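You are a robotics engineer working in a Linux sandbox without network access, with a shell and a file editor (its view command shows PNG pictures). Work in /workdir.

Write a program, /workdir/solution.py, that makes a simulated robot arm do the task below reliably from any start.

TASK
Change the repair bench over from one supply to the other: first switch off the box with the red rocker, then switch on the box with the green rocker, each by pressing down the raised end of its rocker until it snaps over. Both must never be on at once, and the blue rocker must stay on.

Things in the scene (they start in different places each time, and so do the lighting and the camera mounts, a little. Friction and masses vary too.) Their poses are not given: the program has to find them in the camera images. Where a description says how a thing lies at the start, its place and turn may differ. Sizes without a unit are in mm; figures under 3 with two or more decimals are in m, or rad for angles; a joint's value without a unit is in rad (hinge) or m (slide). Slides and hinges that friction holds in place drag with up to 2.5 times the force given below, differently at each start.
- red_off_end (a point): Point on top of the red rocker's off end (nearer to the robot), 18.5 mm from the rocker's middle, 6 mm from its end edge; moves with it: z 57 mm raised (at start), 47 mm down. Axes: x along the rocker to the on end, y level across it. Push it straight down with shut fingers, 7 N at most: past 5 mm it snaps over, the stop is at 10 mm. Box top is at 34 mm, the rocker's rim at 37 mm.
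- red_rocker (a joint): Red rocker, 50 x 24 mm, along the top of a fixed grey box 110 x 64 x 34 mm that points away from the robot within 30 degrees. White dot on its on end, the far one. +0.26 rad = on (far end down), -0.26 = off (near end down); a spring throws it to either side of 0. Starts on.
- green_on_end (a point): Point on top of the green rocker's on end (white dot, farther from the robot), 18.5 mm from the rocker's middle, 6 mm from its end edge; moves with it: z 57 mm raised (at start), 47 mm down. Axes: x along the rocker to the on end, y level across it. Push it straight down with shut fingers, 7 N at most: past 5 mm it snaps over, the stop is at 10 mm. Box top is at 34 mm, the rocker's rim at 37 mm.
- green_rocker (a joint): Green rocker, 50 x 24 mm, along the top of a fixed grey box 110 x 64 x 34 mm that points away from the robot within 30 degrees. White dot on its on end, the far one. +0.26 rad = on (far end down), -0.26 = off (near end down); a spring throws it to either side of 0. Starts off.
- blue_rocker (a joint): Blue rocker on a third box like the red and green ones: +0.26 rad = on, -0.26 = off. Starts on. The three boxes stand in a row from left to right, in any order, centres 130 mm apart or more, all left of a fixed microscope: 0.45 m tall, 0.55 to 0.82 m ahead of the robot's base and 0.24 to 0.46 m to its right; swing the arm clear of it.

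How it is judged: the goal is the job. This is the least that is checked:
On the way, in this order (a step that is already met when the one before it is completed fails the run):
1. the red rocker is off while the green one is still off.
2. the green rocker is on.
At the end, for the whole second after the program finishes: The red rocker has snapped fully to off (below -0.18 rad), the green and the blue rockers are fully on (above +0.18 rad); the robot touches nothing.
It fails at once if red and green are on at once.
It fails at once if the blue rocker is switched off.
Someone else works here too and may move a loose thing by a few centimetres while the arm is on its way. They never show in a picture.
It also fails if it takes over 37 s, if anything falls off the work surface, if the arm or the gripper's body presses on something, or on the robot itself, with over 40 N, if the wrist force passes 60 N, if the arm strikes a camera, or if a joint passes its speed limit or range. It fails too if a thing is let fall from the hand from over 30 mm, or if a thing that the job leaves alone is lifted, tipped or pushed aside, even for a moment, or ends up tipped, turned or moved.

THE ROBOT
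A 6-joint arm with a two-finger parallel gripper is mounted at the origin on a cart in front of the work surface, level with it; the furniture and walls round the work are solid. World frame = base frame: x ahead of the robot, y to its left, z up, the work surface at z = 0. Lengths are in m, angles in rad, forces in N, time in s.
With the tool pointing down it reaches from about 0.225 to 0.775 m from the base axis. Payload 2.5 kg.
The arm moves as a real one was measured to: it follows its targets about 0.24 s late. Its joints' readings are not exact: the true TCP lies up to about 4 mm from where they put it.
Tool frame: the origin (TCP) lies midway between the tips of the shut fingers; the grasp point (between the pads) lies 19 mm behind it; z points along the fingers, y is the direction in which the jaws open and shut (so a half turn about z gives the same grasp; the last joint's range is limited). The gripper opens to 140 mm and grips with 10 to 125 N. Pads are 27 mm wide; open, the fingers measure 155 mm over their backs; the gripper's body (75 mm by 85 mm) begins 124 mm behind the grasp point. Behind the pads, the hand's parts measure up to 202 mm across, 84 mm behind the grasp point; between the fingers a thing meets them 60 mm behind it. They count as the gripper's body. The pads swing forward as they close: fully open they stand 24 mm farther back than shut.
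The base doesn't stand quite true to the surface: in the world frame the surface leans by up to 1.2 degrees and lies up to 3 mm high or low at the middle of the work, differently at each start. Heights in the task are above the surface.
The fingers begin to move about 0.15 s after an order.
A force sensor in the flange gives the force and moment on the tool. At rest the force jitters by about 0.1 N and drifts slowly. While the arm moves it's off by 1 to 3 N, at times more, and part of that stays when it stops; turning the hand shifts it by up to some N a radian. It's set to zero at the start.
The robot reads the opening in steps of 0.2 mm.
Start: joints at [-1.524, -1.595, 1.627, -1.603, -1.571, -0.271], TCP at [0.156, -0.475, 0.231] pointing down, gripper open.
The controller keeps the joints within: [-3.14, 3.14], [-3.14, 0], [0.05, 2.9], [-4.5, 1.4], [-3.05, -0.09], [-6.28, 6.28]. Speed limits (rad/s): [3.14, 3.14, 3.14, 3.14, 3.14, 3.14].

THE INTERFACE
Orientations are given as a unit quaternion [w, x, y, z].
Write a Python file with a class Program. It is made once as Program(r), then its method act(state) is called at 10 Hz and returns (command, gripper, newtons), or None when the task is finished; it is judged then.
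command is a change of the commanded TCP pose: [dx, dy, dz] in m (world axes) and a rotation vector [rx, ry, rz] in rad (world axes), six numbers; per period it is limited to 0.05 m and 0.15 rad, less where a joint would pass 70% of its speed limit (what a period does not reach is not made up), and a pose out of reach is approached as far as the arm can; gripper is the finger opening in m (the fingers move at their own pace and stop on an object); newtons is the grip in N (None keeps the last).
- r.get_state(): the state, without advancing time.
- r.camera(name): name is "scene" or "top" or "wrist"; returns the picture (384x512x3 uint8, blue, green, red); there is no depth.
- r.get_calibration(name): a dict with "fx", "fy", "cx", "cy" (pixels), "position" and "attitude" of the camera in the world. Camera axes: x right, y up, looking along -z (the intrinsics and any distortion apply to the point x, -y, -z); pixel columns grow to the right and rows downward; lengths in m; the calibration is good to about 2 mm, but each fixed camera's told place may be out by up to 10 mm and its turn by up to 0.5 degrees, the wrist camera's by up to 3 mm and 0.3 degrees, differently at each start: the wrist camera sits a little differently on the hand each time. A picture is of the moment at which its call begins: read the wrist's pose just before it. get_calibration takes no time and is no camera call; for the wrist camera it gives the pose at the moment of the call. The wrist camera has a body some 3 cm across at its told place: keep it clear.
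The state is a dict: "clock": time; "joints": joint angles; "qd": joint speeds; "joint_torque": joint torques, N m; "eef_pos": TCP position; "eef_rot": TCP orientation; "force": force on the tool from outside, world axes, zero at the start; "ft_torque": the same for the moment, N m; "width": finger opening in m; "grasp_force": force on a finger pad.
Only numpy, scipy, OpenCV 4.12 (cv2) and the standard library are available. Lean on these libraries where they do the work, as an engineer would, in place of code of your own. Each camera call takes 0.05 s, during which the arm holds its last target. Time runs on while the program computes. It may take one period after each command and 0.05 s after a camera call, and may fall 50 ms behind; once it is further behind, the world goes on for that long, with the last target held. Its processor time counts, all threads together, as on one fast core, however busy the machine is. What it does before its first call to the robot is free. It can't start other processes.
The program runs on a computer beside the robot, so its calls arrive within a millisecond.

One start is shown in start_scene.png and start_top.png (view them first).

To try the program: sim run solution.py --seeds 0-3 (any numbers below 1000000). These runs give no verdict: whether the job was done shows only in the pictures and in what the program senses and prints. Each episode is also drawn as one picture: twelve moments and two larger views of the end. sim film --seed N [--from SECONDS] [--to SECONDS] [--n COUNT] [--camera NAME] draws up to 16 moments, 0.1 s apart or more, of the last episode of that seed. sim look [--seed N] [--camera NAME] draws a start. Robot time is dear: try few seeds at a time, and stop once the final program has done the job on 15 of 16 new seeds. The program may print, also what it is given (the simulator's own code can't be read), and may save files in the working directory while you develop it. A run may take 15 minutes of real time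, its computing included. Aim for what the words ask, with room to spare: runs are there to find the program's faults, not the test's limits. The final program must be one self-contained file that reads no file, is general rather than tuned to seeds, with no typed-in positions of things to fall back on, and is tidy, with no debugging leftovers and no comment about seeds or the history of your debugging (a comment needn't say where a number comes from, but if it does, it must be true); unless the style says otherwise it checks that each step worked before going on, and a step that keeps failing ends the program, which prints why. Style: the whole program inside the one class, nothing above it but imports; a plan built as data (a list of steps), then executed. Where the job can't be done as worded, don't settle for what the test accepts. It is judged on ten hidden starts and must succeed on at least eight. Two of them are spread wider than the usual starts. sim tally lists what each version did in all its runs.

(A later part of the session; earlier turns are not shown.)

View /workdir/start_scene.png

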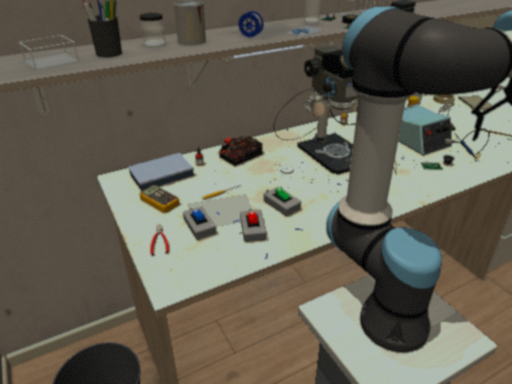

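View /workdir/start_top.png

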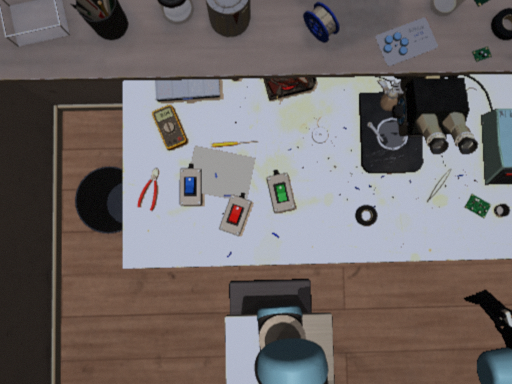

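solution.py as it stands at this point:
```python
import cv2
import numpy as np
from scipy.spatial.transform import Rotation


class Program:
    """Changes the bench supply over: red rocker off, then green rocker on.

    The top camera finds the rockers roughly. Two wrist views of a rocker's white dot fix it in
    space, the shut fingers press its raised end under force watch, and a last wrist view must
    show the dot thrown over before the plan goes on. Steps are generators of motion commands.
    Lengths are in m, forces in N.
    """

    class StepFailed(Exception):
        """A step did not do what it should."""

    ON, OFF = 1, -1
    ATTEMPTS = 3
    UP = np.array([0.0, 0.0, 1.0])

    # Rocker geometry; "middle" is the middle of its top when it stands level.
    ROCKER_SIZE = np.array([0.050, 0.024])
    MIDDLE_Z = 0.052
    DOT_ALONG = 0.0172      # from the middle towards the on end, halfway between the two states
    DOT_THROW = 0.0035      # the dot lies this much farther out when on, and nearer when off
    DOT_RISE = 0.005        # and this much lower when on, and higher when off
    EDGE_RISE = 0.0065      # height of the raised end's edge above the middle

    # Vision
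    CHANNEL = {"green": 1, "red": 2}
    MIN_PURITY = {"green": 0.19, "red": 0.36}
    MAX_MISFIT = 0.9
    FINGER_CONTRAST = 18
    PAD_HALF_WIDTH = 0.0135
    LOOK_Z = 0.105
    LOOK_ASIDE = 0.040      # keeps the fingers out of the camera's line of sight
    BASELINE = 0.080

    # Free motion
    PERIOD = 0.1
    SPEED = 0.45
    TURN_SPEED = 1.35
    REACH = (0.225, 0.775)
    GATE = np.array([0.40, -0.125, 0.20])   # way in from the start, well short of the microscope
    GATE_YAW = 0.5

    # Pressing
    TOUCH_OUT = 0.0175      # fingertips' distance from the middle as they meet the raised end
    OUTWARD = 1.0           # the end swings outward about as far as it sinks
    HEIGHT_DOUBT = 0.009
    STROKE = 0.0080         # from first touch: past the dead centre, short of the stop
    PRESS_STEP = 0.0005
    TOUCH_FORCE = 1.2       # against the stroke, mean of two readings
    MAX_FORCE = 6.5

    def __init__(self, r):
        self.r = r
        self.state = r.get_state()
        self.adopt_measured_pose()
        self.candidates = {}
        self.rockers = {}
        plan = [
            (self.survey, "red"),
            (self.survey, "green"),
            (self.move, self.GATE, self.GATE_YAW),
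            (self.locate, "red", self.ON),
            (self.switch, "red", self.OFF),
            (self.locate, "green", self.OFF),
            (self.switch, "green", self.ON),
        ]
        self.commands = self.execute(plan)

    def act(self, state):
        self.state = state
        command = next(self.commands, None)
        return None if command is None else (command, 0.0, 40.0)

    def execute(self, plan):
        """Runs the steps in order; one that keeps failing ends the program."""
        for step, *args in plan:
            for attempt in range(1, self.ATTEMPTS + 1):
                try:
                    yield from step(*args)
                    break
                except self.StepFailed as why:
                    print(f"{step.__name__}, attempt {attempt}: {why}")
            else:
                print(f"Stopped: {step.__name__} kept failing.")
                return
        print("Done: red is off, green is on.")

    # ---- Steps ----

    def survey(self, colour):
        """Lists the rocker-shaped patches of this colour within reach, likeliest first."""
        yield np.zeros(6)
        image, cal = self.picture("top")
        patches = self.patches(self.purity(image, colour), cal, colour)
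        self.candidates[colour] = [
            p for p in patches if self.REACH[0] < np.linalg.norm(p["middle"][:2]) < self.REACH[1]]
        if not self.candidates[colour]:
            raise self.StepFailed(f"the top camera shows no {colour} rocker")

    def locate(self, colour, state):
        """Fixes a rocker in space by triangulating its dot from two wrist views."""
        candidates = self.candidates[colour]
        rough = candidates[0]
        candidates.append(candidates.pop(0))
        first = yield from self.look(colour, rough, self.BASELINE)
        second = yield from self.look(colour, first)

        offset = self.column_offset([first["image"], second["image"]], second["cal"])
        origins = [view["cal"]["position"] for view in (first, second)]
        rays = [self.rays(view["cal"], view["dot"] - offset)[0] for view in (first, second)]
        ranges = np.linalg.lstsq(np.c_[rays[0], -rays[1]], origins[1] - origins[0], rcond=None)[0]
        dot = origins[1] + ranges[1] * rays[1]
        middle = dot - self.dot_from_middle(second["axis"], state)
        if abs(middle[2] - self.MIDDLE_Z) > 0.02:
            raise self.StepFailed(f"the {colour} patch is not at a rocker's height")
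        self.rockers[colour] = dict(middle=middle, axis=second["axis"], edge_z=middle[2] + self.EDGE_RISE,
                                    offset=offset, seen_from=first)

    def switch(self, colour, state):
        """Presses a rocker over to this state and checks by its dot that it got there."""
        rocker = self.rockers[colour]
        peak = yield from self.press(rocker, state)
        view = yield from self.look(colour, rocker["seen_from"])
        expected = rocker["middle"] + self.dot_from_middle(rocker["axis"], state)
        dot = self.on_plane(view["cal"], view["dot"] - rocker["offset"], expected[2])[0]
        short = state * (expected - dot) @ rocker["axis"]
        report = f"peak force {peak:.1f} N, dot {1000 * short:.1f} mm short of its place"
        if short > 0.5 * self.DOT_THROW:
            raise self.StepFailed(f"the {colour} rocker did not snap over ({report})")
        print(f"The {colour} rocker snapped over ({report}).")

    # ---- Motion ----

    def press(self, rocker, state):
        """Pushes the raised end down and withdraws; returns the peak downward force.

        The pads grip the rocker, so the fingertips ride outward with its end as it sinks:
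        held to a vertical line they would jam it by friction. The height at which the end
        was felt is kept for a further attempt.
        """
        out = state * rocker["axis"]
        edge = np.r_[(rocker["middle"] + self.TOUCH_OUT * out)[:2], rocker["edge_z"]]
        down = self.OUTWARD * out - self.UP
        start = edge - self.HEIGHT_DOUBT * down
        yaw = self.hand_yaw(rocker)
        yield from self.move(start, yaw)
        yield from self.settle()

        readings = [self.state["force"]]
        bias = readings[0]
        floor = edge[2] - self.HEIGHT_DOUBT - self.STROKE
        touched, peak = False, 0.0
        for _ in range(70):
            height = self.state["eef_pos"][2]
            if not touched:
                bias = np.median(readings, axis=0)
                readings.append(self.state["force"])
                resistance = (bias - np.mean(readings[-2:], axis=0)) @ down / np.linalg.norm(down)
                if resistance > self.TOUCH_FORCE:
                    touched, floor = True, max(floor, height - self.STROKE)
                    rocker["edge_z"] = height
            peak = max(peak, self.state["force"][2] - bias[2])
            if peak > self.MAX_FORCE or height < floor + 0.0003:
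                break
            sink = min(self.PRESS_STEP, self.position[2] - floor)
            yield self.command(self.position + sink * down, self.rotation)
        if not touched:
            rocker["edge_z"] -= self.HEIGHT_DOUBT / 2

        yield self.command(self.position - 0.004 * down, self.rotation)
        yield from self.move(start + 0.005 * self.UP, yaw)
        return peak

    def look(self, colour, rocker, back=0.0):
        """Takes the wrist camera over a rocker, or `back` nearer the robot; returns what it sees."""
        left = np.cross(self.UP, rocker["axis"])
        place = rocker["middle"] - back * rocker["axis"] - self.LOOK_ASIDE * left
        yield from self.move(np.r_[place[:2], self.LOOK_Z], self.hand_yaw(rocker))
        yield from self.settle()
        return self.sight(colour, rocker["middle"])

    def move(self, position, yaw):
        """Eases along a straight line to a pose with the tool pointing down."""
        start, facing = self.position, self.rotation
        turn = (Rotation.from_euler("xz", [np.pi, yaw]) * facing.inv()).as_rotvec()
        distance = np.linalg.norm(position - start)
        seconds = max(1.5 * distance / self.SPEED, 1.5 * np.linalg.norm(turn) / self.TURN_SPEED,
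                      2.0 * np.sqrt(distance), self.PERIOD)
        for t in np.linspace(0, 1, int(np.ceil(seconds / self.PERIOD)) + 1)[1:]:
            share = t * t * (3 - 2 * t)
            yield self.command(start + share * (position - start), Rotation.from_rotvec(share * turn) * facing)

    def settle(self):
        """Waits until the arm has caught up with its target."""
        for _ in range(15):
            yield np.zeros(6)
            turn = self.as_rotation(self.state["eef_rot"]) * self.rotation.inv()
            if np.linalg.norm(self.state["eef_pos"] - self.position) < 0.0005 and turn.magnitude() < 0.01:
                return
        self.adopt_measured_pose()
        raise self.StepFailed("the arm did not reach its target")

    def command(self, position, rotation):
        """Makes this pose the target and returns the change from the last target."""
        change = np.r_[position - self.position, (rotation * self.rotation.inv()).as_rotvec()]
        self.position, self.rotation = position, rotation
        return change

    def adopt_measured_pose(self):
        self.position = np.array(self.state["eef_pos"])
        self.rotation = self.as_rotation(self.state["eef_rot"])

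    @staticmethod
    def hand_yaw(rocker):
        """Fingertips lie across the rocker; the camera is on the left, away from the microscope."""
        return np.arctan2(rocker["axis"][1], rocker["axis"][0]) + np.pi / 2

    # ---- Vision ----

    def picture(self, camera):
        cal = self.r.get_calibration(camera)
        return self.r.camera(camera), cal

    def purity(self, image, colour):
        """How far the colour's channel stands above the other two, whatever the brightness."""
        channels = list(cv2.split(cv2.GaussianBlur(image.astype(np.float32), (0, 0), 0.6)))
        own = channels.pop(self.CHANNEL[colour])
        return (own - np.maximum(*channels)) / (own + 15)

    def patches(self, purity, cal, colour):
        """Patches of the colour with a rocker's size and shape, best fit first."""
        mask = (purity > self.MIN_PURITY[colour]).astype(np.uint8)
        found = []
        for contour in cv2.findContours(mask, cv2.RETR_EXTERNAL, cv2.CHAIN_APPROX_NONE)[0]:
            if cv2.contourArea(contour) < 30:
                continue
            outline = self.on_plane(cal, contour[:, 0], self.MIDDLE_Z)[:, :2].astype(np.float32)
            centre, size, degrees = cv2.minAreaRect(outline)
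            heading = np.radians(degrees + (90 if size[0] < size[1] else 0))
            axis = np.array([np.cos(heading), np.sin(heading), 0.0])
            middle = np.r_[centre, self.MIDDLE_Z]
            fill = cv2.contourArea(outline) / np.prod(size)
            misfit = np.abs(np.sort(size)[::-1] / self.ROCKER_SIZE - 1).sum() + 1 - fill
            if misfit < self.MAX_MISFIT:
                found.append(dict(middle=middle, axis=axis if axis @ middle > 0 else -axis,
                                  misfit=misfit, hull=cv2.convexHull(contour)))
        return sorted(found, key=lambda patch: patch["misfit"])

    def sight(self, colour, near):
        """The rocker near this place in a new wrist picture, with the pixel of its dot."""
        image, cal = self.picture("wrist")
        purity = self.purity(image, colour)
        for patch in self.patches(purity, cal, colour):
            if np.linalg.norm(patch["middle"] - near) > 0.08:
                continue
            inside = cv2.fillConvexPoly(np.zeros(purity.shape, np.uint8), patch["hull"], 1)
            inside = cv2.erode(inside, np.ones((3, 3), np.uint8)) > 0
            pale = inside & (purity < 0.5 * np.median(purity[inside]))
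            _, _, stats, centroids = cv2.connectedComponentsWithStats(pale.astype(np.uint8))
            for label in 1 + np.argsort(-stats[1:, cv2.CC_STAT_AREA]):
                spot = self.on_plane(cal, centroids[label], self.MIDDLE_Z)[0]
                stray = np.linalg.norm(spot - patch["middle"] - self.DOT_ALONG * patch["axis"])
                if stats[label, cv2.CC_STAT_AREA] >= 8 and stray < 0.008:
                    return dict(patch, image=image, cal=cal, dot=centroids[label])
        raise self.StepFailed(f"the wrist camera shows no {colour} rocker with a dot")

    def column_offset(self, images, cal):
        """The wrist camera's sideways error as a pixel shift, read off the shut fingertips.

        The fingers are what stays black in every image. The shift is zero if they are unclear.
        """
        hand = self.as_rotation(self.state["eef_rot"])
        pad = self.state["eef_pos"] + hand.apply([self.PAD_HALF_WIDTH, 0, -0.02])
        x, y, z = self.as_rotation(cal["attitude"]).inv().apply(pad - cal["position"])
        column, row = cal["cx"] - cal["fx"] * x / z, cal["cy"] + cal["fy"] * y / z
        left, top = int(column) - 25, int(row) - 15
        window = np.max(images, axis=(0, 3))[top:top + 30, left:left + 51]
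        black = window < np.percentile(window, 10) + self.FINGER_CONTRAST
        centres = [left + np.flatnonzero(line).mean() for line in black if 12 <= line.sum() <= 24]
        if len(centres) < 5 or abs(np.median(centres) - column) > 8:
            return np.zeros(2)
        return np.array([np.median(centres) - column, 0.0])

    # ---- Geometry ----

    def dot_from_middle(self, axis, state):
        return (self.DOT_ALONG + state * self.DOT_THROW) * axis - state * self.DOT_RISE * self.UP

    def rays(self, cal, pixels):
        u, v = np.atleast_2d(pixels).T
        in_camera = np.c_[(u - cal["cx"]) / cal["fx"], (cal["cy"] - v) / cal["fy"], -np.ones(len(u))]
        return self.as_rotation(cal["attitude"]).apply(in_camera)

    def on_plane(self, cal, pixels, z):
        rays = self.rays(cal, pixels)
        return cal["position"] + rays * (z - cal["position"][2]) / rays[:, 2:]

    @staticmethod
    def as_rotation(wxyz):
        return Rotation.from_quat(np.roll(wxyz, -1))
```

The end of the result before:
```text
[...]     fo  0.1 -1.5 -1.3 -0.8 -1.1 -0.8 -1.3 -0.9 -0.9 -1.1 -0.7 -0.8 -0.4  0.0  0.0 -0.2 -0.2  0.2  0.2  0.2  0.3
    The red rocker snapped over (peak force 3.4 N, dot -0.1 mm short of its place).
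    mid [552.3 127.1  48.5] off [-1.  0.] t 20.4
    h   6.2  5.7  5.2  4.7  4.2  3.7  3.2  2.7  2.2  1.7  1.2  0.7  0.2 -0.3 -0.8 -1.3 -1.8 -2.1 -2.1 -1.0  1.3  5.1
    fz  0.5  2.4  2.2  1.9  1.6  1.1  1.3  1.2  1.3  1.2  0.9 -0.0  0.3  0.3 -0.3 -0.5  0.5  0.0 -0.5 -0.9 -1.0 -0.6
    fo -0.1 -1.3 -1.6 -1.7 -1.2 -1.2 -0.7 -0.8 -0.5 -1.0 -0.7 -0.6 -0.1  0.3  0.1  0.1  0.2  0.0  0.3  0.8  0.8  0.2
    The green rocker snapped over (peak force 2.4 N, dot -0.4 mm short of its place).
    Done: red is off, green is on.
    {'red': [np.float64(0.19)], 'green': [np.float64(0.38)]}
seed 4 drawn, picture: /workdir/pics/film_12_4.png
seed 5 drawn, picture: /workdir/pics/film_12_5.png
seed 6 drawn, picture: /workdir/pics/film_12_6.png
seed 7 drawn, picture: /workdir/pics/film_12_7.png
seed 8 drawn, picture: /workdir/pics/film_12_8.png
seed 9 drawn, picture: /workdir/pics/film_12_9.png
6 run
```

```bash
cd /workdir; sed -i 's/STROKE = 0.0080 /STROKE = 0.0085 /' solution.py
rm -f tops.txt; for s in $(seq 200 239); do sim look --seed $s --camera top | cut -d' ' -f2 >> tops.txt; done
python3 - <<'E'
import cv2,numpy as np
from solution import Program
p=Program.__new__(Program); p.MAX_MISFIT=1.5
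cal={'fx':462.37,'fy':462.37,'cx':260.2,'cy':189.0,'position':np.array([0.4474,0.0694,1.3898]),'attitude':np.array([-0.70024656,-0.01052317,0.01386899,0.71368878])}
T=[]
for f in open('tops.txt').read().split():
    im=cv2.imread(f); o=''
    for c in ('red','green'):
        L=[q for q in p.patches(p.purity(im,c),cal,c) if .225<np.linalg.norm(q['middle'][:2])<.775]
        o+=' | '+c+' '+' '.join('%.2f(%.2f,%.2f)'%(q['misfit'],*q['middle'][:2]) for q in L)
        if L: cv2.circle(im,tuple(L[0]['hull'][:,0].mean(0).astype(int).tolist()),16,(255,0,255),1)
    print(o); T.append(im[100:270,130:400])
cv2.imwrite('m.png',np.vstack([np.hstack(T[i:i+5]) for i in range(0,40,5)]))
E
```

View /workdir/m.png

```text
 | red 0.35(0.47,0.03) | green 0.35(0.42,0.34) 1.22(0.39,-0.57)
 | red 0.36(0.51,0.17) | green 0.30(0.44,0.31) 1.12(0.38,-0.55)
 | red 0.32(0.52,0.08) | green 0.39(0.47,0.23) 1.17(0.42,-0.56)
 | red 0.35(0.43,0.08) | green 0.39(0.54,0.18) 1.19(0.42,-0.57)
 | red 0.33(0.48,0.07) | green 0.39(0.40,-0.09) 1.26(0.42,-0.58)
 | red 0.39(0.44,0.23) | green 0.35(0.60,-0.16) 1.31(0.44,-0.60)
 | red 0.34(0.61,0.02) | green 0.22(0.45,0.04) 1.30(0.42,-0.55)
 | red 0.42(0.47,0.34) | green 0.43(0.42,0.10) 1.34(0.42,-0.60)
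 | red 0.27(0.56,0.01) | green 0.25(0.44,0.31) 1.21(0.43,-0.57)
 | red 0.24(0.46,0.25) | green 0.26(0.37,0.13) 1.36(0.40,-0.61)
 | red 0.24(0.42,0.12) | green 0.27(0.55,0.02) 1.18(0.44,-0.56)
 | red 0.38(0.46,-0.18) | green 0.39(0.49,0.38) 1.17(0.42,-0.56)
 | red 0.25(0.54,0.14) | green 0.31(0.51,0.31) 1.30(0.43,-0.60)
 | red 0.32(0.45,0.04) | green 0.26(0.54,-0.15) 1.36(0.43,-0.60)
 | red 0.29(0.43,0.26) | green 0.21(0.56,0.03) 1.36(0.42,-0.60)
 | red 0.36(0.58,0.02) | green 0.35(0.59,0.23) 1.26(0.43,-0.56)
 | red 0.40(0.56,0.09) | green 0.36(0.52,-0.01) 1.37(0.42,-0.60)
 | red 0.36(0.54,-0.06) | green 0.26(0.42,0.07) 1.31(0.44,-0.55)
 | red 0.33(0.46,0.02) | green 0.29(0.50,0.22) 1.25(0.44,-0.58)
 | red 0.28(0.40,-0.15) | green 0.23(0.45,0.04) 1.17(0.43,-0.55)
 | red 0.37(0.56,-0.01) | green 0.25(0.40,0.02)
 | red 0.31(0.39,-0.16) | green 0.25(0.55,0.08) 1.12(0.44,-0.55)
 | red 0.34(0.59,0.17) | green 0.25(0.55,-0.03) 1.29(0.42,-0.57)
 | red 0.32(0.45,-0.16) 1.07(0.77,0.00) | green 0.43(0.55,0.08) 1.31(0.42,-0.59)
 | red 0.36(0.49,0.19) | green 0.24(0.39,-0.00) 1.33(0.41,-0.60)
 | red 0.26(0.42,0.07) | green 0.29(0.42,-0.17) 1.16(0.41,-0.58)
 | red 0.30(0.42,0.36) | green 0.26(0.57,0.07) 1.22(0.42,-0.59)
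 | red 0.30(0.39,0.30) | green 0.21(0.58,0.05) 1.23(0.42,-0.56)
 | red 0.35(0.61,-0.03) | green 0.27(0.51,-0.18) 1.25(0.41,-0.60)
 | red 0.36(0.45,-0.03) | green 0.27(0.53,0.18) 1.32(0.43,-0.59)
 | red 0.35(0.56,0.10) | green 0.12(0.39,0.21) 1.24(0.43,-0.58)
 | red 0.31(0.49,0.07) | green 0.22(0.57,-0.09) 1.16(0.42,-0.57)
 | red 0.26(0.51,0.29) | green 0.29(0.47,0.03) 1.21(0.41,-0.58)
 | red 0.37(0.54,-0.18) | green 0.38(0.52,0.27) 1.35(0.43,-0.61)
 | red 0.44(0.41,0.26) | green 0.31(0.58,0.03) 1.30(0.43,-0.58)
 | red 0.32(0.60,0.13) | green 0.23(0.48,0.29) 1.25(0.40,-0.56)
 | red 0.24(0.57,-0.07) | green 0.39(0.50,0.32) 1.22(0.42,-0.58)
 | red 0.36(0.50,0.01) | green 0.36(0.54,-0.10) 1.27(0.40,-0.57)
 | red 0.36(0.49,0.20) 0.97(0.77,0.02) | green 0.35(0.38,-0.07) 1.27(0.40,-0.57)
 | red 0.37(0.49,-0.13) | green 0.31(0.42,0.17) 1.22(0.40,-0.57)
```

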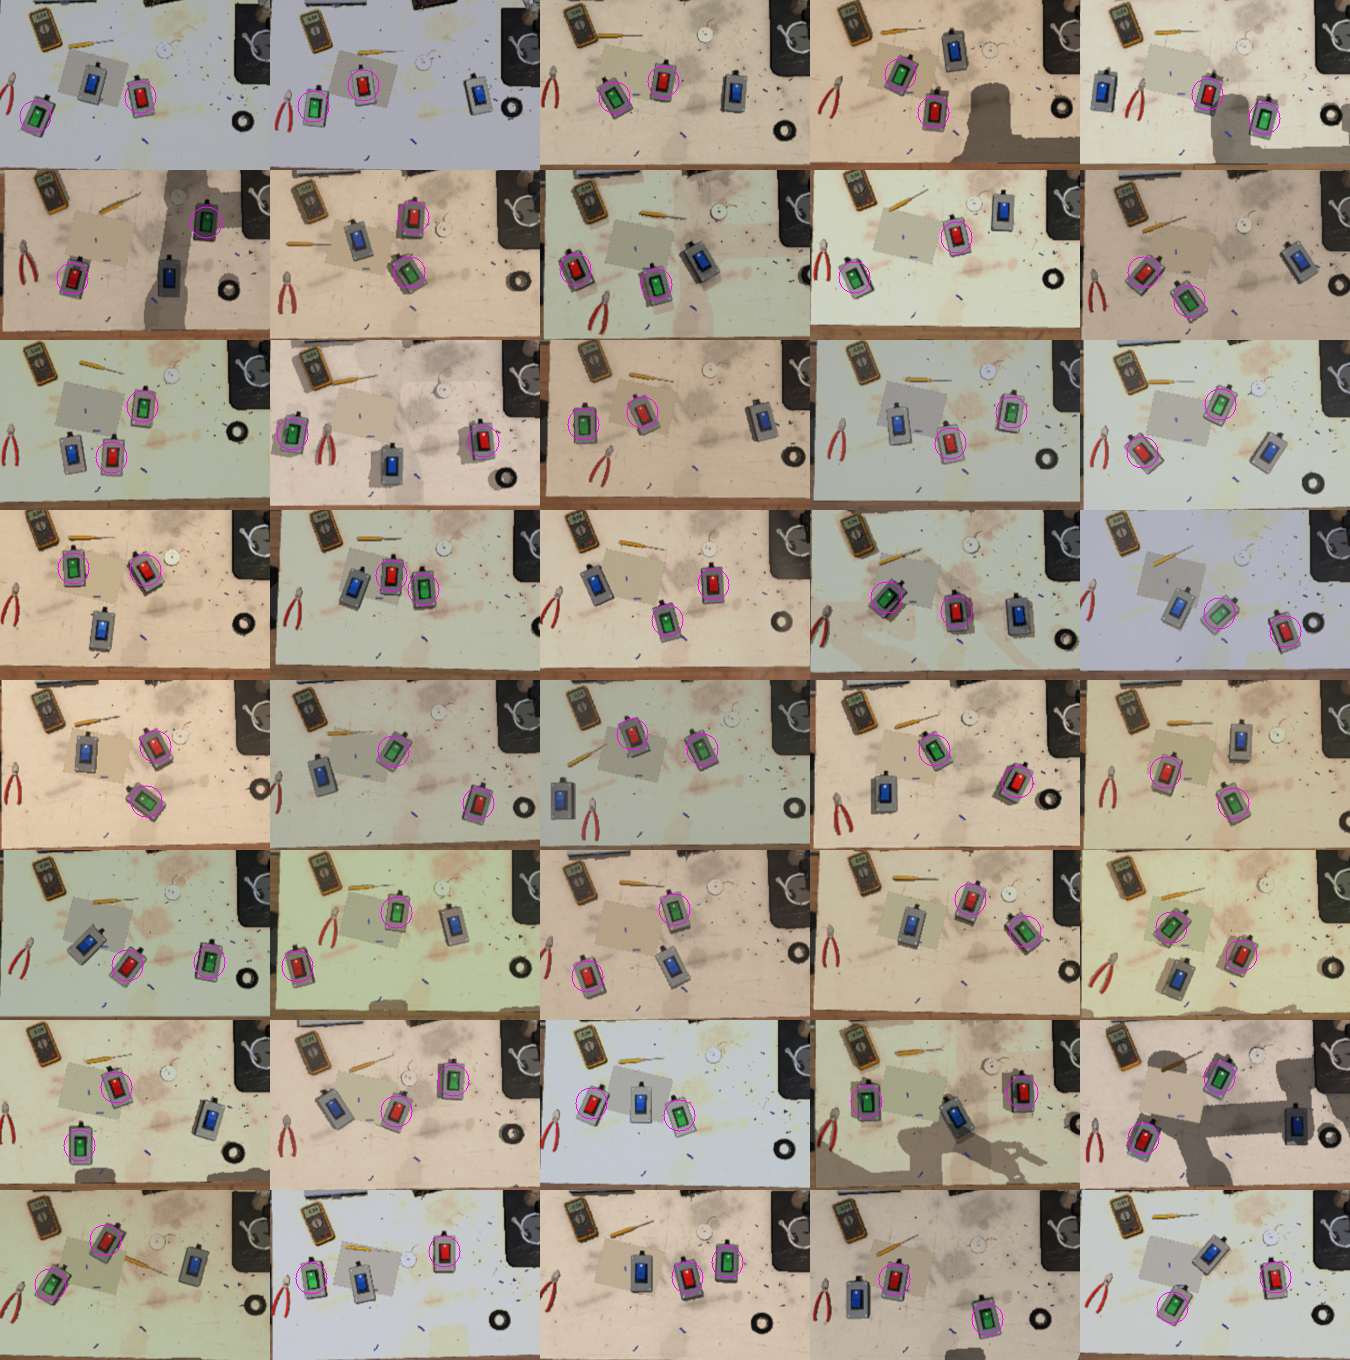

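```bash
cd /workdir; sed -i 's/LOOK_ASIDE = 0.040 /LOOK_ASIDE = 0.026 /' solution.py; sim run solution.py --seeds 205; sim run solution.py --seeds 233;  sim film --seed 205 --from 11 --to 22 --n 12 --camera top
```

```text
seed 205: ran (23.2 s)
  peaks (forces smoothed over 0.04 s; joint_speed as a share of its limit): {'wrist_N': 3.87, 'joint_speed': 0.33}
  printed:
    The red rocker snapped over (peak force 4.1 N, dot -0.7 mm short of its place).
    The green rocker snapped over (peak force 2.5 N, dot -0.6 mm short of its place).
    Done: red is off, green is on.
seed 205 drawn, picture: /workdir/pics/film_13_205.png
1 run
seed 233: ran (21.6 s)
  peaks (forces smoothed over 0.04 s; joint_speed as a share of its limit): {'wrist_N': 3.27, 'joint_speed': 0.38}
  printed:
    The red rocker snapped over (peak force 3.1 N, dot -0.8 mm short of its place).
    The green rocker snapped over (peak force 2.5 N, dot -0.4 mm short of its place).
    Done: red is off, green is on.
seed 233 drawn, picture: /workdir/pics/film_14_233.png
1 run
picture: /workdir/pics/part_0_205.png
```

View /workdir/pics/part_0_205.png

```bash
cd /workdir; cat solution.py
```

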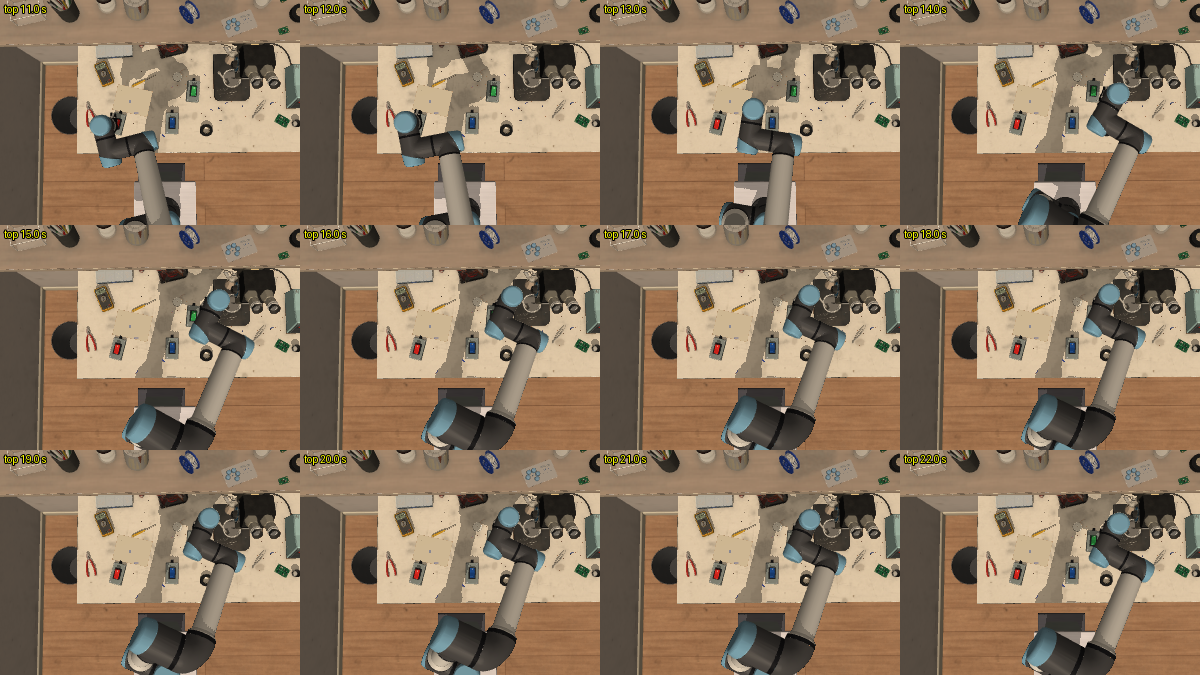

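```text
import cv2
import numpy as np
from scipy.spatial.transform import Rotation


class Program:
    """Changes the bench supply over: red rocker off, then green rocker on.

    The top camera finds the rockers roughly. Two wrist views of a rocker's white dot fix it in
    space, the shut fingers press its raised end under force watch, and a last wrist view must
    show the dot thrown over before the plan goes on. Steps are generators of motion commands.
    Lengths are in m, forces in N.
    """

    class StepFailed(Exception):
        """A step did not do what it should."""

    ON, OFF = 1, -1
    ATTEMPTS = 3
    UP = np.array([0.0, 0.0, 1.0])

    # Rocker geometry; "middle" is the middle of its top when it stands level.
    ROCKER_SIZE = np.array([0.050, 0.024])
    MIDDLE_Z = 0.052
    DOT_ALONG = 0.0172      # from the middle towards the on end, halfway between the two states
    DOT_THROW = 0.0035      # the dot lies this much farther out when on, and nearer when off
    DOT_RISE = 0.005        # and this much lower when on, and higher when off
    EDGE_RISE = 0.0065      # height of the raised end's edge above the middle

    # Vision
    CHANNEL = {"green": 1, "red": 2}
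    MIN_PURITY = {"green": 0.19, "red": 0.36}
    MAX_MISFIT = 0.9
    FINGER_CONTRAST = 18
    PAD_HALF_WIDTH = 0.0135
    LOOK_Z = 0.105
    LOOK_ASIDE = 0.026      # keeps the fingers out of the camera's line of sight
    BASELINE = 0.080

    # Free motion
    PERIOD = 0.1
    SPEED = 0.45
    TURN_SPEED = 1.35
    REACH = (0.225, 0.775)
    GATE = np.array([0.40, -0.125, 0.20])   # way in from the start, well short of the microscope
    GATE_YAW = 0.5

    # Pressing
    TOUCH_OUT = 0.0175      # fingertips' distance from the middle as they meet the raised end
    OUTWARD = 1.0           # the end swings outward about as far as it sinks
    HEIGHT_DOUBT = 0.009
    STROKE = 0.0085         # from first touch: past the dead centre, short of the stop
    PRESS_STEP = 0.0005
    TOUCH_FORCE = 1.2       # against the stroke, mean of two readings
    MAX_FORCE = 6.5

    def __init__(self, r):
        self.r = r
        self.state = r.get_state()
        self.adopt_measured_pose()
        self.candidates = {}
        self.rockers = {}
        plan = [
            (self.survey, "red"),
            (self.survey, "green"),
            (self.move, self.GATE, self.GATE_YAW),
            (self.locate, "red", self.ON),
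            (self.switch, "red", self.OFF),
            (self.locate, "green", self.OFF),
            (self.switch, "green", self.ON),
        ]
        self.commands = self.execute(plan)

    def act(self, state):
        self.state = state
        command = next(self.commands, None)
        return None if command is None else (command, 0.0, 40.0)

    def execute(self, plan):
        """Runs the steps in order; one that keeps failing ends the program."""
        for step, *args in plan:
            for attempt in range(1, self.ATTEMPTS + 1):
                try:
                    yield from step(*args)
                    break
                except self.StepFailed as why:
                    print(f"{step.__name__}, attempt {attempt}: {why}")
            else:
                print(f"Stopped: {step.__name__} kept failing.")
                return
        print("Done: red is off, green is on.")

    # ---- Steps ----

    def survey(self, colour):
        """Lists the rocker-shaped patches of this colour within reach, likeliest first."""
        yield np.zeros(6)
        image, cal = self.picture("top")
        patches = self.patches(self.purity(image, colour), cal, colour)
        self.candidates[colour] = [
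            p for p in patches if self.REACH[0] < np.linalg.norm(p["middle"][:2]) < self.REACH[1]]
        if not self.candidates[colour]:
            raise self.StepFailed(f"the top camera shows no {colour} rocker")

    def locate(self, colour, state):
        """Fixes a rocker in space by triangulating its dot from two wrist views."""
        candidates = self.candidates[colour]
        rough = candidates[0]
        candidates.append(candidates.pop(0))
        first = yield from self.look(colour, rough, self.BASELINE)
        second = yield from self.look(colour, first)

        offset = self.column_offset([first["image"], second["image"]], second["cal"])
        origins = [view["cal"]["position"] for view in (first, second)]
        rays = [self.rays(view["cal"], view["dot"] - offset)[0] for view in (first, second)]
        ranges = np.linalg.lstsq(np.c_[rays[0], -rays[1]], origins[1] - origins[0], rcond=None)[0]
        dot = origins[1] + ranges[1] * rays[1]
        middle = dot - self.dot_from_middle(second["axis"], state)
        if abs(middle[2] - self.MIDDLE_Z) > 0.02:
            raise self.StepFailed(f"the {colour} patch is not at a rocker's height")
        self.rockers[colour] = dict(middle=middle, axis=second["axis"], edge_z=middle[2] + self.EDGE_RISE,
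                                    offset=offset, seen_from=first)

    def switch(self, colour, state):
        """Presses a rocker over to this state and checks by its dot that it got there."""
        rocker = self.rockers[colour]
        peak = yield from self.press(rocker, state)
        view = yield from self.look(colour, rocker["seen_from"])
        expected = rocker["middle"] + self.dot_from_middle(rocker["axis"], state)
        dot = self.on_plane(view["cal"], view["dot"] - rocker["offset"], expected[2])[0]
        short = state * (expected - dot) @ rocker["axis"]
        report = f"peak force {peak:.1f} N, dot {1000 * short:.1f} mm short of its place"
        if short > 0.5 * self.DOT_THROW:
            raise self.StepFailed(f"the {colour} rocker did not snap over ({report})")
        print(f"The {colour} rocker snapped over ({report}).")

    # ---- Motion ----

    def press(self, rocker, state):
        """Pushes the raised end down and withdraws; returns the peak downward force.

        The pads grip the rocker, so the fingertips ride outward with its end as it sinks:
        held to a vertical line they would jam it by friction. The height at which the end
        was felt is kept for a further attempt.
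        """
        out = state * rocker["axis"]
        edge = np.r_[(rocker["middle"] + self.TOUCH_OUT * out)[:2], rocker["edge_z"]]
        down = self.OUTWARD * out - self.UP
        start = edge - self.HEIGHT_DOUBT * down
        yaw = self.hand_yaw(rocker)
        yield from self.move(start, yaw)
        yield from self.settle()

        readings = [self.state["force"]]
        bias = readings[0]
        floor = edge[2] - self.HEIGHT_DOUBT - self.STROKE
        touched, peak = False, 0.0
        for _ in range(70):
            height = self.state["eef_pos"][2]
            if not touched:
                bias = np.median(readings, axis=0)
                readings.append(self.state["force"])
                resistance = (bias - np.mean(readings[-2:], axis=0)) @ down / np.linalg.norm(down)
                if resistance > self.TOUCH_FORCE:
                    touched, floor = True, max(floor, height - self.STROKE)
                    rocker["edge_z"] = height
            peak = max(peak, self.state["force"][2] - bias[2])
            if peak > self.MAX_FORCE or height < floor + 0.0003:
                break
            sink = min(self.PRESS_STEP, self.position[2] - floor)
            yield self.command(self.position + sink * down, self.rotation)
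        if not touched:
            rocker["edge_z"] -= self.HEIGHT_DOUBT / 2

        yield self.command(self.position - 0.004 * down, self.rotation)
        yield from self.move(start + 0.005 * self.UP, yaw)
        return peak

    def look(self, colour, rocker, back=0.0):
        """Takes the wrist camera over a rocker, or `back` nearer the robot; returns what it sees."""
        left = np.cross(self.UP, rocker["axis"])
        place = rocker["middle"] - back * rocker["axis"] - self.LOOK_ASIDE * left
        yield from self.move(np.r_[place[:2], self.LOOK_Z], self.hand_yaw(rocker))
        yield from self.settle()
        return self.sight(colour, rocker["middle"])

    def move(self, position, yaw):
        """Eases along a straight line to a pose with the tool pointing down."""
        start, facing = self.position, self.rotation
        turn = (Rotation.from_euler("xz", [np.pi, yaw]) * facing.inv()).as_rotvec()
        distance = np.linalg.norm(position - start)
        seconds = max(1.5 * distance / self.SPEED, 1.5 * np.linalg.norm(turn) / self.TURN_SPEED,
                      2.0 * np.sqrt(distance), self.PERIOD)
        for t in np.linspace(0, 1, int(np.ceil(seconds / self.PERIOD)) + 1)[1:]:
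            share = t * t * (3 - 2 * t)
            yield self.command(start + share * (position - start), Rotation.from_rotvec(share * turn) * facing)

    def settle(self):
        """Waits until the arm has caught up with its target."""
        for _ in range(15):
            yield np.zeros(6)
            turn = self.as_rotation(self.state["eef_rot"]) * self.rotation.inv()
            if np.linalg.norm(self.state["eef_pos"] - self.position) < 0.0005 and turn.magnitude() < 0.01:
                return
        self.adopt_measured_pose()
        raise self.StepFailed("the arm did not reach its target")

    def command(self, position, rotation):
        """Makes this pose the target and returns the change from the last target."""
        change = np.r_[position - self.position, (rotation * self.rotation.inv()).as_rotvec()]
        self.position, self.rotation = position, rotation
        return change

    def adopt_measured_pose(self):
        self.position = np.array(self.state["eef_pos"])
        self.rotation = self.as_rotation(self.state["eef_rot"])

    @staticmethod
    def hand_yaw(rocker):
        """Fingertips lie across the rocker; the camera is on the left, away from the microscope."""
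        return np.arctan2(rocker["axis"][1], rocker["axis"][0]) + np.pi / 2

    # ---- Vision ----

    def picture(self, camera):
        cal = self.r.get_calibration(camera)
        return self.r.camera(camera), cal

    def purity(self, image, colour):
        """How far the colour's channel stands above the other two, whatever the brightness."""
        channels = list(cv2.split(cv2.GaussianBlur(image.astype(np.float32), (0, 0), 0.6)))
        own = channels.pop(self.CHANNEL[colour])
        return (own - np.maximum(*channels)) / (own + 15)

    def patches(self, purity, cal, colour):
        """Patches of the colour with a rocker's size and shape, best fit first."""
        mask = (purity > self.MIN_PURITY[colour]).astype(np.uint8)
        found = []
        for contour in cv2.findContours(mask, cv2.RETR_EXTERNAL, cv2.CHAIN_APPROX_NONE)[0]:
            if cv2.contourArea(contour) < 30:
                continue
            outline = self.on_plane(cal, contour[:, 0], self.MIDDLE_Z)[:, :2].astype(np.float32)
            centre, size, degrees = cv2.minAreaRect(outline)
            heading = np.radians(degrees + (90 if size[0] < size[1] else 0))
            axis = np.array([np.cos(heading), np.sin(heading), 0.0])
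            middle = np.r_[centre, self.MIDDLE_Z]
            fill = cv2.contourArea(outline) / np.prod(size)
            misfit = np.abs(np.sort(size)[::-1] / self.ROCKER_SIZE - 1).sum() + 1 - fill
            if misfit < self.MAX_MISFIT:
                found.append(dict(middle=middle, axis=axis if axis @ middle > 0 else -axis,
                                  misfit=misfit, hull=cv2.convexHull(contour)))
        return sorted(found, key=lambda patch: patch["misfit"])

    def sight(self, colour, near):
        """The rocker near this place in a new wrist picture, with the pixel of its dot."""
        image, cal = self.picture("wrist")
        purity = self.purity(image, colour)
        for patch in self.patches(purity, cal, colour):
            if np.linalg.norm(patch["middle"] - near) > 0.08:
                continue
            inside = cv2.fillConvexPoly(np.zeros(purity.shape, np.uint8), patch["hull"], 1)
            inside = cv2.erode(inside, np.ones((3, 3), np.uint8)) > 0
            pale = inside & (purity < 0.5 * np.median(purity[inside]))
            _, _, stats, centroids = cv2.connectedComponentsWithStats(pale.astype(np.uint8))
            for label in 1 + np.argsort(-stats[1:, cv2.CC_STAT_AREA]):
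                spot = self.on_plane(cal, centroids[label], self.MIDDLE_Z)[0]
                stray = np.linalg.norm(spot - patch["middle"] - self.DOT_ALONG * patch["axis"])
                if stats[label, cv2.CC_STAT_AREA] >= 8 and stray < 0.008:
                    return dict(patch, image=image, cal=cal, dot=centroids[label])
        raise self.StepFailed(f"the wrist camera shows no {colour} rocker with a dot")

    def column_offset(self, images, cal):
        """The wrist camera's sideways error as a pixel shift, read off the shut fingertips.

        The fingers are what stays black in every image. The shift is zero if they are unclear.
        """
        hand = self.as_rotation(self.state["eef_rot"])
        pad = self.state["eef_pos"] + hand.apply([self.PAD_HALF_WIDTH, 0, -0.02])
        x, y, z = self.as_rotation(cal["attitude"]).inv().apply(pad - cal["position"])
        column, row = cal["cx"] - cal["fx"] * x / z, cal["cy"] + cal["fy"] * y / z
        left, top = int(column) - 25, int(row) - 15
        window = np.max(images, axis=(0, 3))[top:top + 30, left:left + 51]
        black = window < np.percentile(window, 10) + self.FINGER_CONTRAST
        centres = [left + np.flatnonzero(line).mean() for line in black if 12 <= line.sum() <= 24]
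        if len(centres) < 5 or abs(np.median(centres) - column) > 8:
            return np.zeros(2)
        return np.array([np.median(centres) - column, 0.0])

    # ---- Geometry ----

    def dot_from_middle(self, axis, state):
        return (self.DOT_ALONG + state * self.DOT_THROW) * axis - state * self.DOT_RISE * self.UP

    def rays(self, cal, pixels):
        u, v = np.atleast_2d(pixels).T
        in_camera = np.c_[(u - cal["cx"]) / cal["fx"], (cal["cy"] - v) / cal["fy"], -np.ones(len(u))]
        return self.as_rotation(cal["attitude"]).apply(in_camera)

    def on_plane(self, cal, pixels, z):
        rays = self.rays(cal, pixels)
        return cal["position"] + rays * (z - cal["position"][2]) / rays[:, 2:]

    @staticmethod
    def as_rotation(wxyz):
        return Rotation.from_quat(np.roll(wxyz, -1))
```

```bash
cd /workdir; python3 - <<'E'
s=open('solution.py').read()
def rep(a,b):
    global s
    assert s.count(a)==1,a
    s=s.replace(a,b)
rep("""    HEIGHT_DOUBT = 0.009
""","""    SEEN_DOUBT = 0.009      # allowance on the raised end's height when it was only seen
    FELT_DOUBT = 0.001      # and once it has been felt
""")
rep("offset=offset, seen_from=first)","doubt=self.SEEN_DOUBT, offset=offset, seen_from=first)")
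rep("start = edge - self.HEIGHT_DOUBT * down","start = edge - self.SEEN_DOUBT * down")
rep("floor = edge[2] - self.HEIGHT_DOUBT - self.STROKE",'floor = edge[2] - rocker["doubt"] - self.STROKE')
rep('rocker["edge_z"] = height','rocker.update(edge_z=height, doubt=self.FELT_DOUBT)')
rep('rocker["edge_z"] -= self.HEIGHT_DOUBT / 2','rocker["edge_z"] -= rocker["doubt"] / 2')
rep("""        candidates.append(candidates.pop(0))
""","""        candidates.append(candidates.pop(0))    # a further attempt tries the next patch
""")
open('solution.py','w').write(s)
E
cat solution.py - > fault.py <<'E'

Base=Program
class Program(Base):
    n=0
    def press(s,k,state):
        s.n+=1; s.STROKE=0.003 if s.n==1 else Base.STROKE
        return (yield from super().press(k,state))
E
sim run fault.py --seeds 4
```

```text
seed 4: ran (26.35 s)
  peaks (forces smoothed over 0.04 s; joint_speed as a share of its limit): {'wrist_N': 3.89, 'joint_speed': 0.27}
  printed:
    switch, attempt 1: the red rocker did not snap over (peak force 3.3 N, dot 6.0 mm short of its place)
    The red rocker snapped over (peak force 4.2 N, dot -0.3 mm short of its place).
    The green rocker snapped over (peak force 2.9 N, dot -0.6 mm short of its place).
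    Done: red is off, green is on.
seed 4 drawn, picture: /workdir/pics/film_15_4.png
1 run
```

```bash
cd /workdir; sim run solution.py --seeds 1000-1007 | grep -v drawn; sim run solution.py --seeds 1008-1015 | grep -v drawn; sim tally; ls pics | grep film_ | tail -20
```

```text
seed 1000: ran (22.8 s)
  peaks (forces smoothed over 0.04 s; joint_speed as a share of its limit): {'wrist_N': 3.33, 'joint_speed': 0.38}
  printed:
    The red rocker snapped over (peak force 2.9 N, dot -0.7 mm short of its place).
    The green rocker snapped over (peak force 2.7 N, dot -0.6 mm short of its place).
    Done: red is off, green is on.
seed 1001: ran (23.0 s)
  peaks (forces smoothed over 0.04 s; joint_speed as a share of its limit): {'wrist_N': 3.54, 'joint_speed': 0.32}
  printed:
    The red rocker snapped over (peak force 3.4 N, dot -0.6 mm short of its place).
    The green rocker snapped over (peak force 2.5 N, dot -0.4 mm short of its place).
    Done: red is off, green is on.
seed 1002: ran (23.2 s)
  peaks (forces smoothed over 0.04 s; joint_speed as a share of its limit): {'wrist_N': 3.35, 'joint_speed': 0.23}
  printed:
    The red rocker snapped over (peak force 3.3 N, dot -0.6 mm short of its place).
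    The green rocker snapped over (peak force 3.3 N, dot -0.6 mm short of its place).
    Done: red is off, green is on.
seed 1003: ran (21.7 s)
  peaks (forces smoothed over 0.04 s; joint_speed as a share of its limit): {'wrist_N': 3.31, 'joint_speed': 0.35}
  printed:
    The red rocker snapped over (peak force 3.2 N, dot -0.5 mm short of its place).
    The green rocker snapped over (peak force 2.8 N, dot -0.7 mm short of its place).
    Done: red is off, green is on.
seed 1004: ran (24.0 s)
  peaks (forces smoothed over 0.04 s; joint_speed as a share of its limit): {'wrist_N': 3.38, 'joint_speed': 0.34}
  printed:
    The red rocker snapped over (peak force 3.6 N, dot -0.7 mm short of its place).
    The green rocker snapped over (peak force 3.3 N, dot -0.7 mm short of its place).
    Done: red is off, green is on.
seed 1005: ran (23.8 s)
  peaks (forces smoothed over 0.04 s; joint_speed as a share of its limit): {'wrist_N': 3.52, 'joint_speed': 0.36}
  printed:
    The red rocker snapped over (peak force 3.7 N, dot -0.3 mm short of its place).
    The green rocker snapped over (peak force 2.7 N, dot -0.5 mm short of its place).
    Done: red is off, green is on.
seed 1006: ran (20.9 s)
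  peaks (forces smoothed over 0.04 s; joint_speed as a share of its limit): {'wrist_N': 3.2, 'joint_speed': 0.32}
  printed:
    The red rocker snapped over (peak force 2.7 N, dot -0.9 mm short of its place).
    The green rocker snapped over (peak force 3.1 N, dot -0.8 mm short of its place).
    Done: red is off, green is on.
seed 1007: ran (22.3 s)
  peaks (forces smoothed over 0.04 s; joint_speed as a share of its limit): {'wrist_N': 3.72, 'joint_speed': 0.45}
  printed:
    The red rocker snapped over (peak force 3.4 N, dot -0.7 mm short of its place).
    The green rocker snapped over (peak force 2.6 N, dot -0.8 mm short of its place).
    Done: red is off, green is on.
8 run
seed 1008: ran (24.2 s)
  peaks (forces smoothed over 0.04 s; joint_speed as a share of its limit): {'wrist_N': 3.79, 'joint_speed': 0.6}
  printed:
    The red rocker snapped over (peak force 3.7 N, dot -0.6 mm short of its place).
    The green rocker snapped over (peak force 2.3 N, dot -0.5 mm short of its place).
    Done: red is off, green is on.
seed 1009: ran (22.9 s)
  peaks (forces smoothed over 0.04 s; joint_speed as a share of its limit): {'wrist_N': 3.62, 'joint_speed': 0.53}
  printed:
    The red rocker snapped over (peak force 3.6 N, dot -0.5 mm short of its place).
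    The green rocker snapped over (peak force 2.5 N, dot -0.4 mm short of its place).
    Done: red is off, green is on.
seed 1010: ran (22.6 s)
  peaks (forces smoothed over 0.04 s; joint_speed as a share of its limit): {'wrist_N': 3.12, 'joint_speed': 0.32}
  printed:
    The red rocker snapped over (peak force 2.7 N, dot -0.7 mm short of its place).
    The green rocker snapped over (peak force 2.2 N, dot -0.4 mm short of its place).
    Done: red is off, green is on.
seed 1011: ran (22.2 s)
  peaks (forces smoothed over 0.04 s; joint_speed as a share of its limit): {'wrist_N': 3.83, 'joint_speed': 0.3}
  printed:
    The red rocker snapped over (peak force 4.1 N, dot -0.5 mm short of its place).
    The green rocker snapped over (peak force 2.8 N, dot -0.5 mm short of its place).
    Done: red is off, green is on.
seed 1012: ran (21.9 s)
  peaks (forces smoothed over 0.04 s; joint_speed as a share of its limit): {'wrist_N': 3.69, 'joint_speed': 0.44}
  printed:
    The red rocker snapped over (peak force 3.3 N, dot -1.0 mm short of its place).
    The green rocker snapped over (peak force 3.1 N, dot -0.5 mm short of its place).
    Done: red is off, green is on.
seed 1013: ran (23.0 s)
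  peaks (forces smoothed over 0.04 s; joint_speed as a share of its limit): {'wrist_N': 3.48, 'joint_speed': 0.3}
  printed:
    The red rocker snapped over (peak force 3.5 N, dot -0.7 mm short of its place).
    The green rocker snapped over (peak force 3.6 N, dot -0.7 mm short of its place).
    Done: red is off, green is on.
seed 1014: ran (22.5 s)
  peaks (forces smoothed over 0.04 s; joint_speed as a share of its limit): {'wrist_N': 3.72, 'joint_speed': 0.39}
  printed:
    The red rocker snapped over (peak force 3.3 N, dot -0.9 mm short of its place).
    The green rocker snapped over (peak force 2.1 N, dot -0.3 mm short of its place).
    Done: red is off, green is on.
seed 1015: ran (22.0 s)
  peaks (forces smoothed over 0.04 s; joint_speed as a share of its limit): {'wrist_N': 3.74, 'joint_speed': 0.33}
  printed:
    The red rocker snapped over (peak force 3.6 N, dot -0.6 mm short of its place).
    The green rocker snapped over (peak force 2.4 N, dot -0.6 mm short of its place).
    Done: red is off, green is on.
8 run
version 1, probe0.py: 1 runs, on seeds 1; peak wrist force 0 N, highest fall 0 mm, largest shift of a thing to be left alone 0 mm
version 2, probe1.py: 1 runs, on seeds 1; peak wrist force 14 N, highest fall 0 mm, largest shift of a thing to be left alone 0 mm
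version 3, probe2.py: 1 runs, on seeds 1; peak wrist force 28 N, highest fall 0 mm, largest shift of a thing to be left alone 0 mm
version 4, dbg.py: 3 runs, on seeds 1-3; peak wrist force 4 N, highest fall 0 mm, largest shift of a thing to be left alone 0 mm
version 5, dbg.py: 6 runs, on seeds 4-9; peak wrist force 4 N, highest fall 0 mm, largest shift of a thing to be left alone 0 mm
version 6, solution.py: 2 runs, on seeds 205,233; peak wrist force 4 N, highest fall 0 mm, largest shift of a thing to be left alone 0 mm
version 7, fault.py: 1 runs, on seeds 4; peak wrist force 4 N, highest fall 0 mm, largest shift of a thing to be left alone 0 mm
version 8, solution.py as it stands: 16 runs, on seeds 1000-1015; peak wrist force 4 N, highest fall 0 mm, largest shift of a thing to be left alone 0 mm
film_23_1001.png
film_23_1002.png
film_23_1003.png
film_23_1004.png
film_23_1005.png
film_23_1006.png
film_23_1007.png
film_2_1.png
film_31_1008.png
film_31_1009.png
film_31_1010.png
film_31_1011.png
film_31_1012.png
film_31_1013.png
film_31_1014.png
film_31_1015.png
film_3_1.png
film_6_1.png
film_6_2.png
film_6_3.png
```

```bash
cd /workdir; python3 -c "
import cv2,glob,numpy as np
T=[]
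for s in range(1000,1016):
    im=cv2.imread(glob.glob(f'pics/film_*_{s}.png')[0]); T.append(cv2.resize(im[675:975,100:500],None,fx=1.1,fy=1.1))
cv2.imwrite('m.png',np.vstack([np.hstack(T[i:i+4]) for i in range(0,16,4)]))"; sim film --seed 1008 --from 9 --to 13 --n 12 --camera wrist; rm -f probe*.py fault.py dbg.* exp1.txt an.py tops.txt; rm -rf dev __pycache__
```

View /workdir/m.png

```text
picture: /workdir/pics/part_1_1008.png
```

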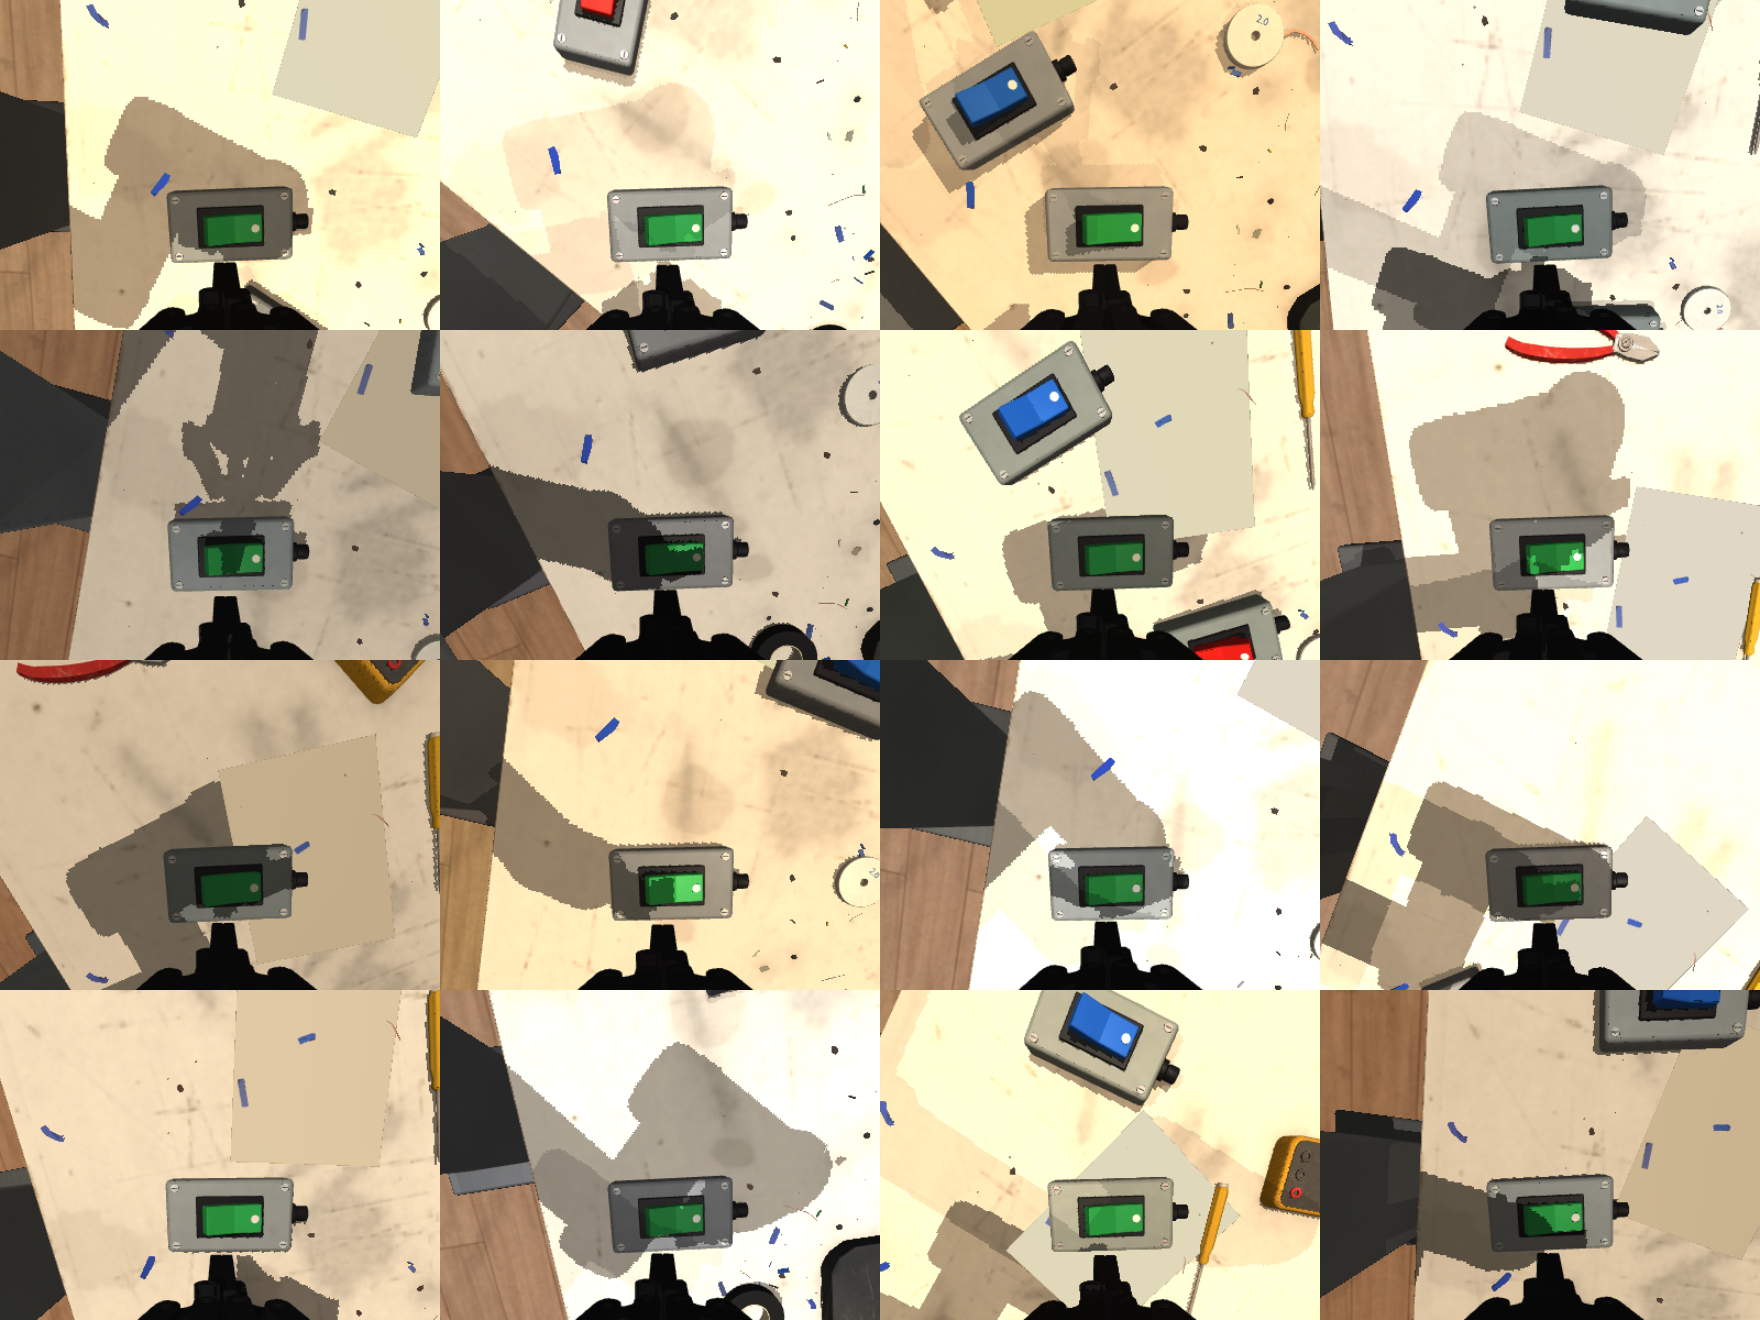

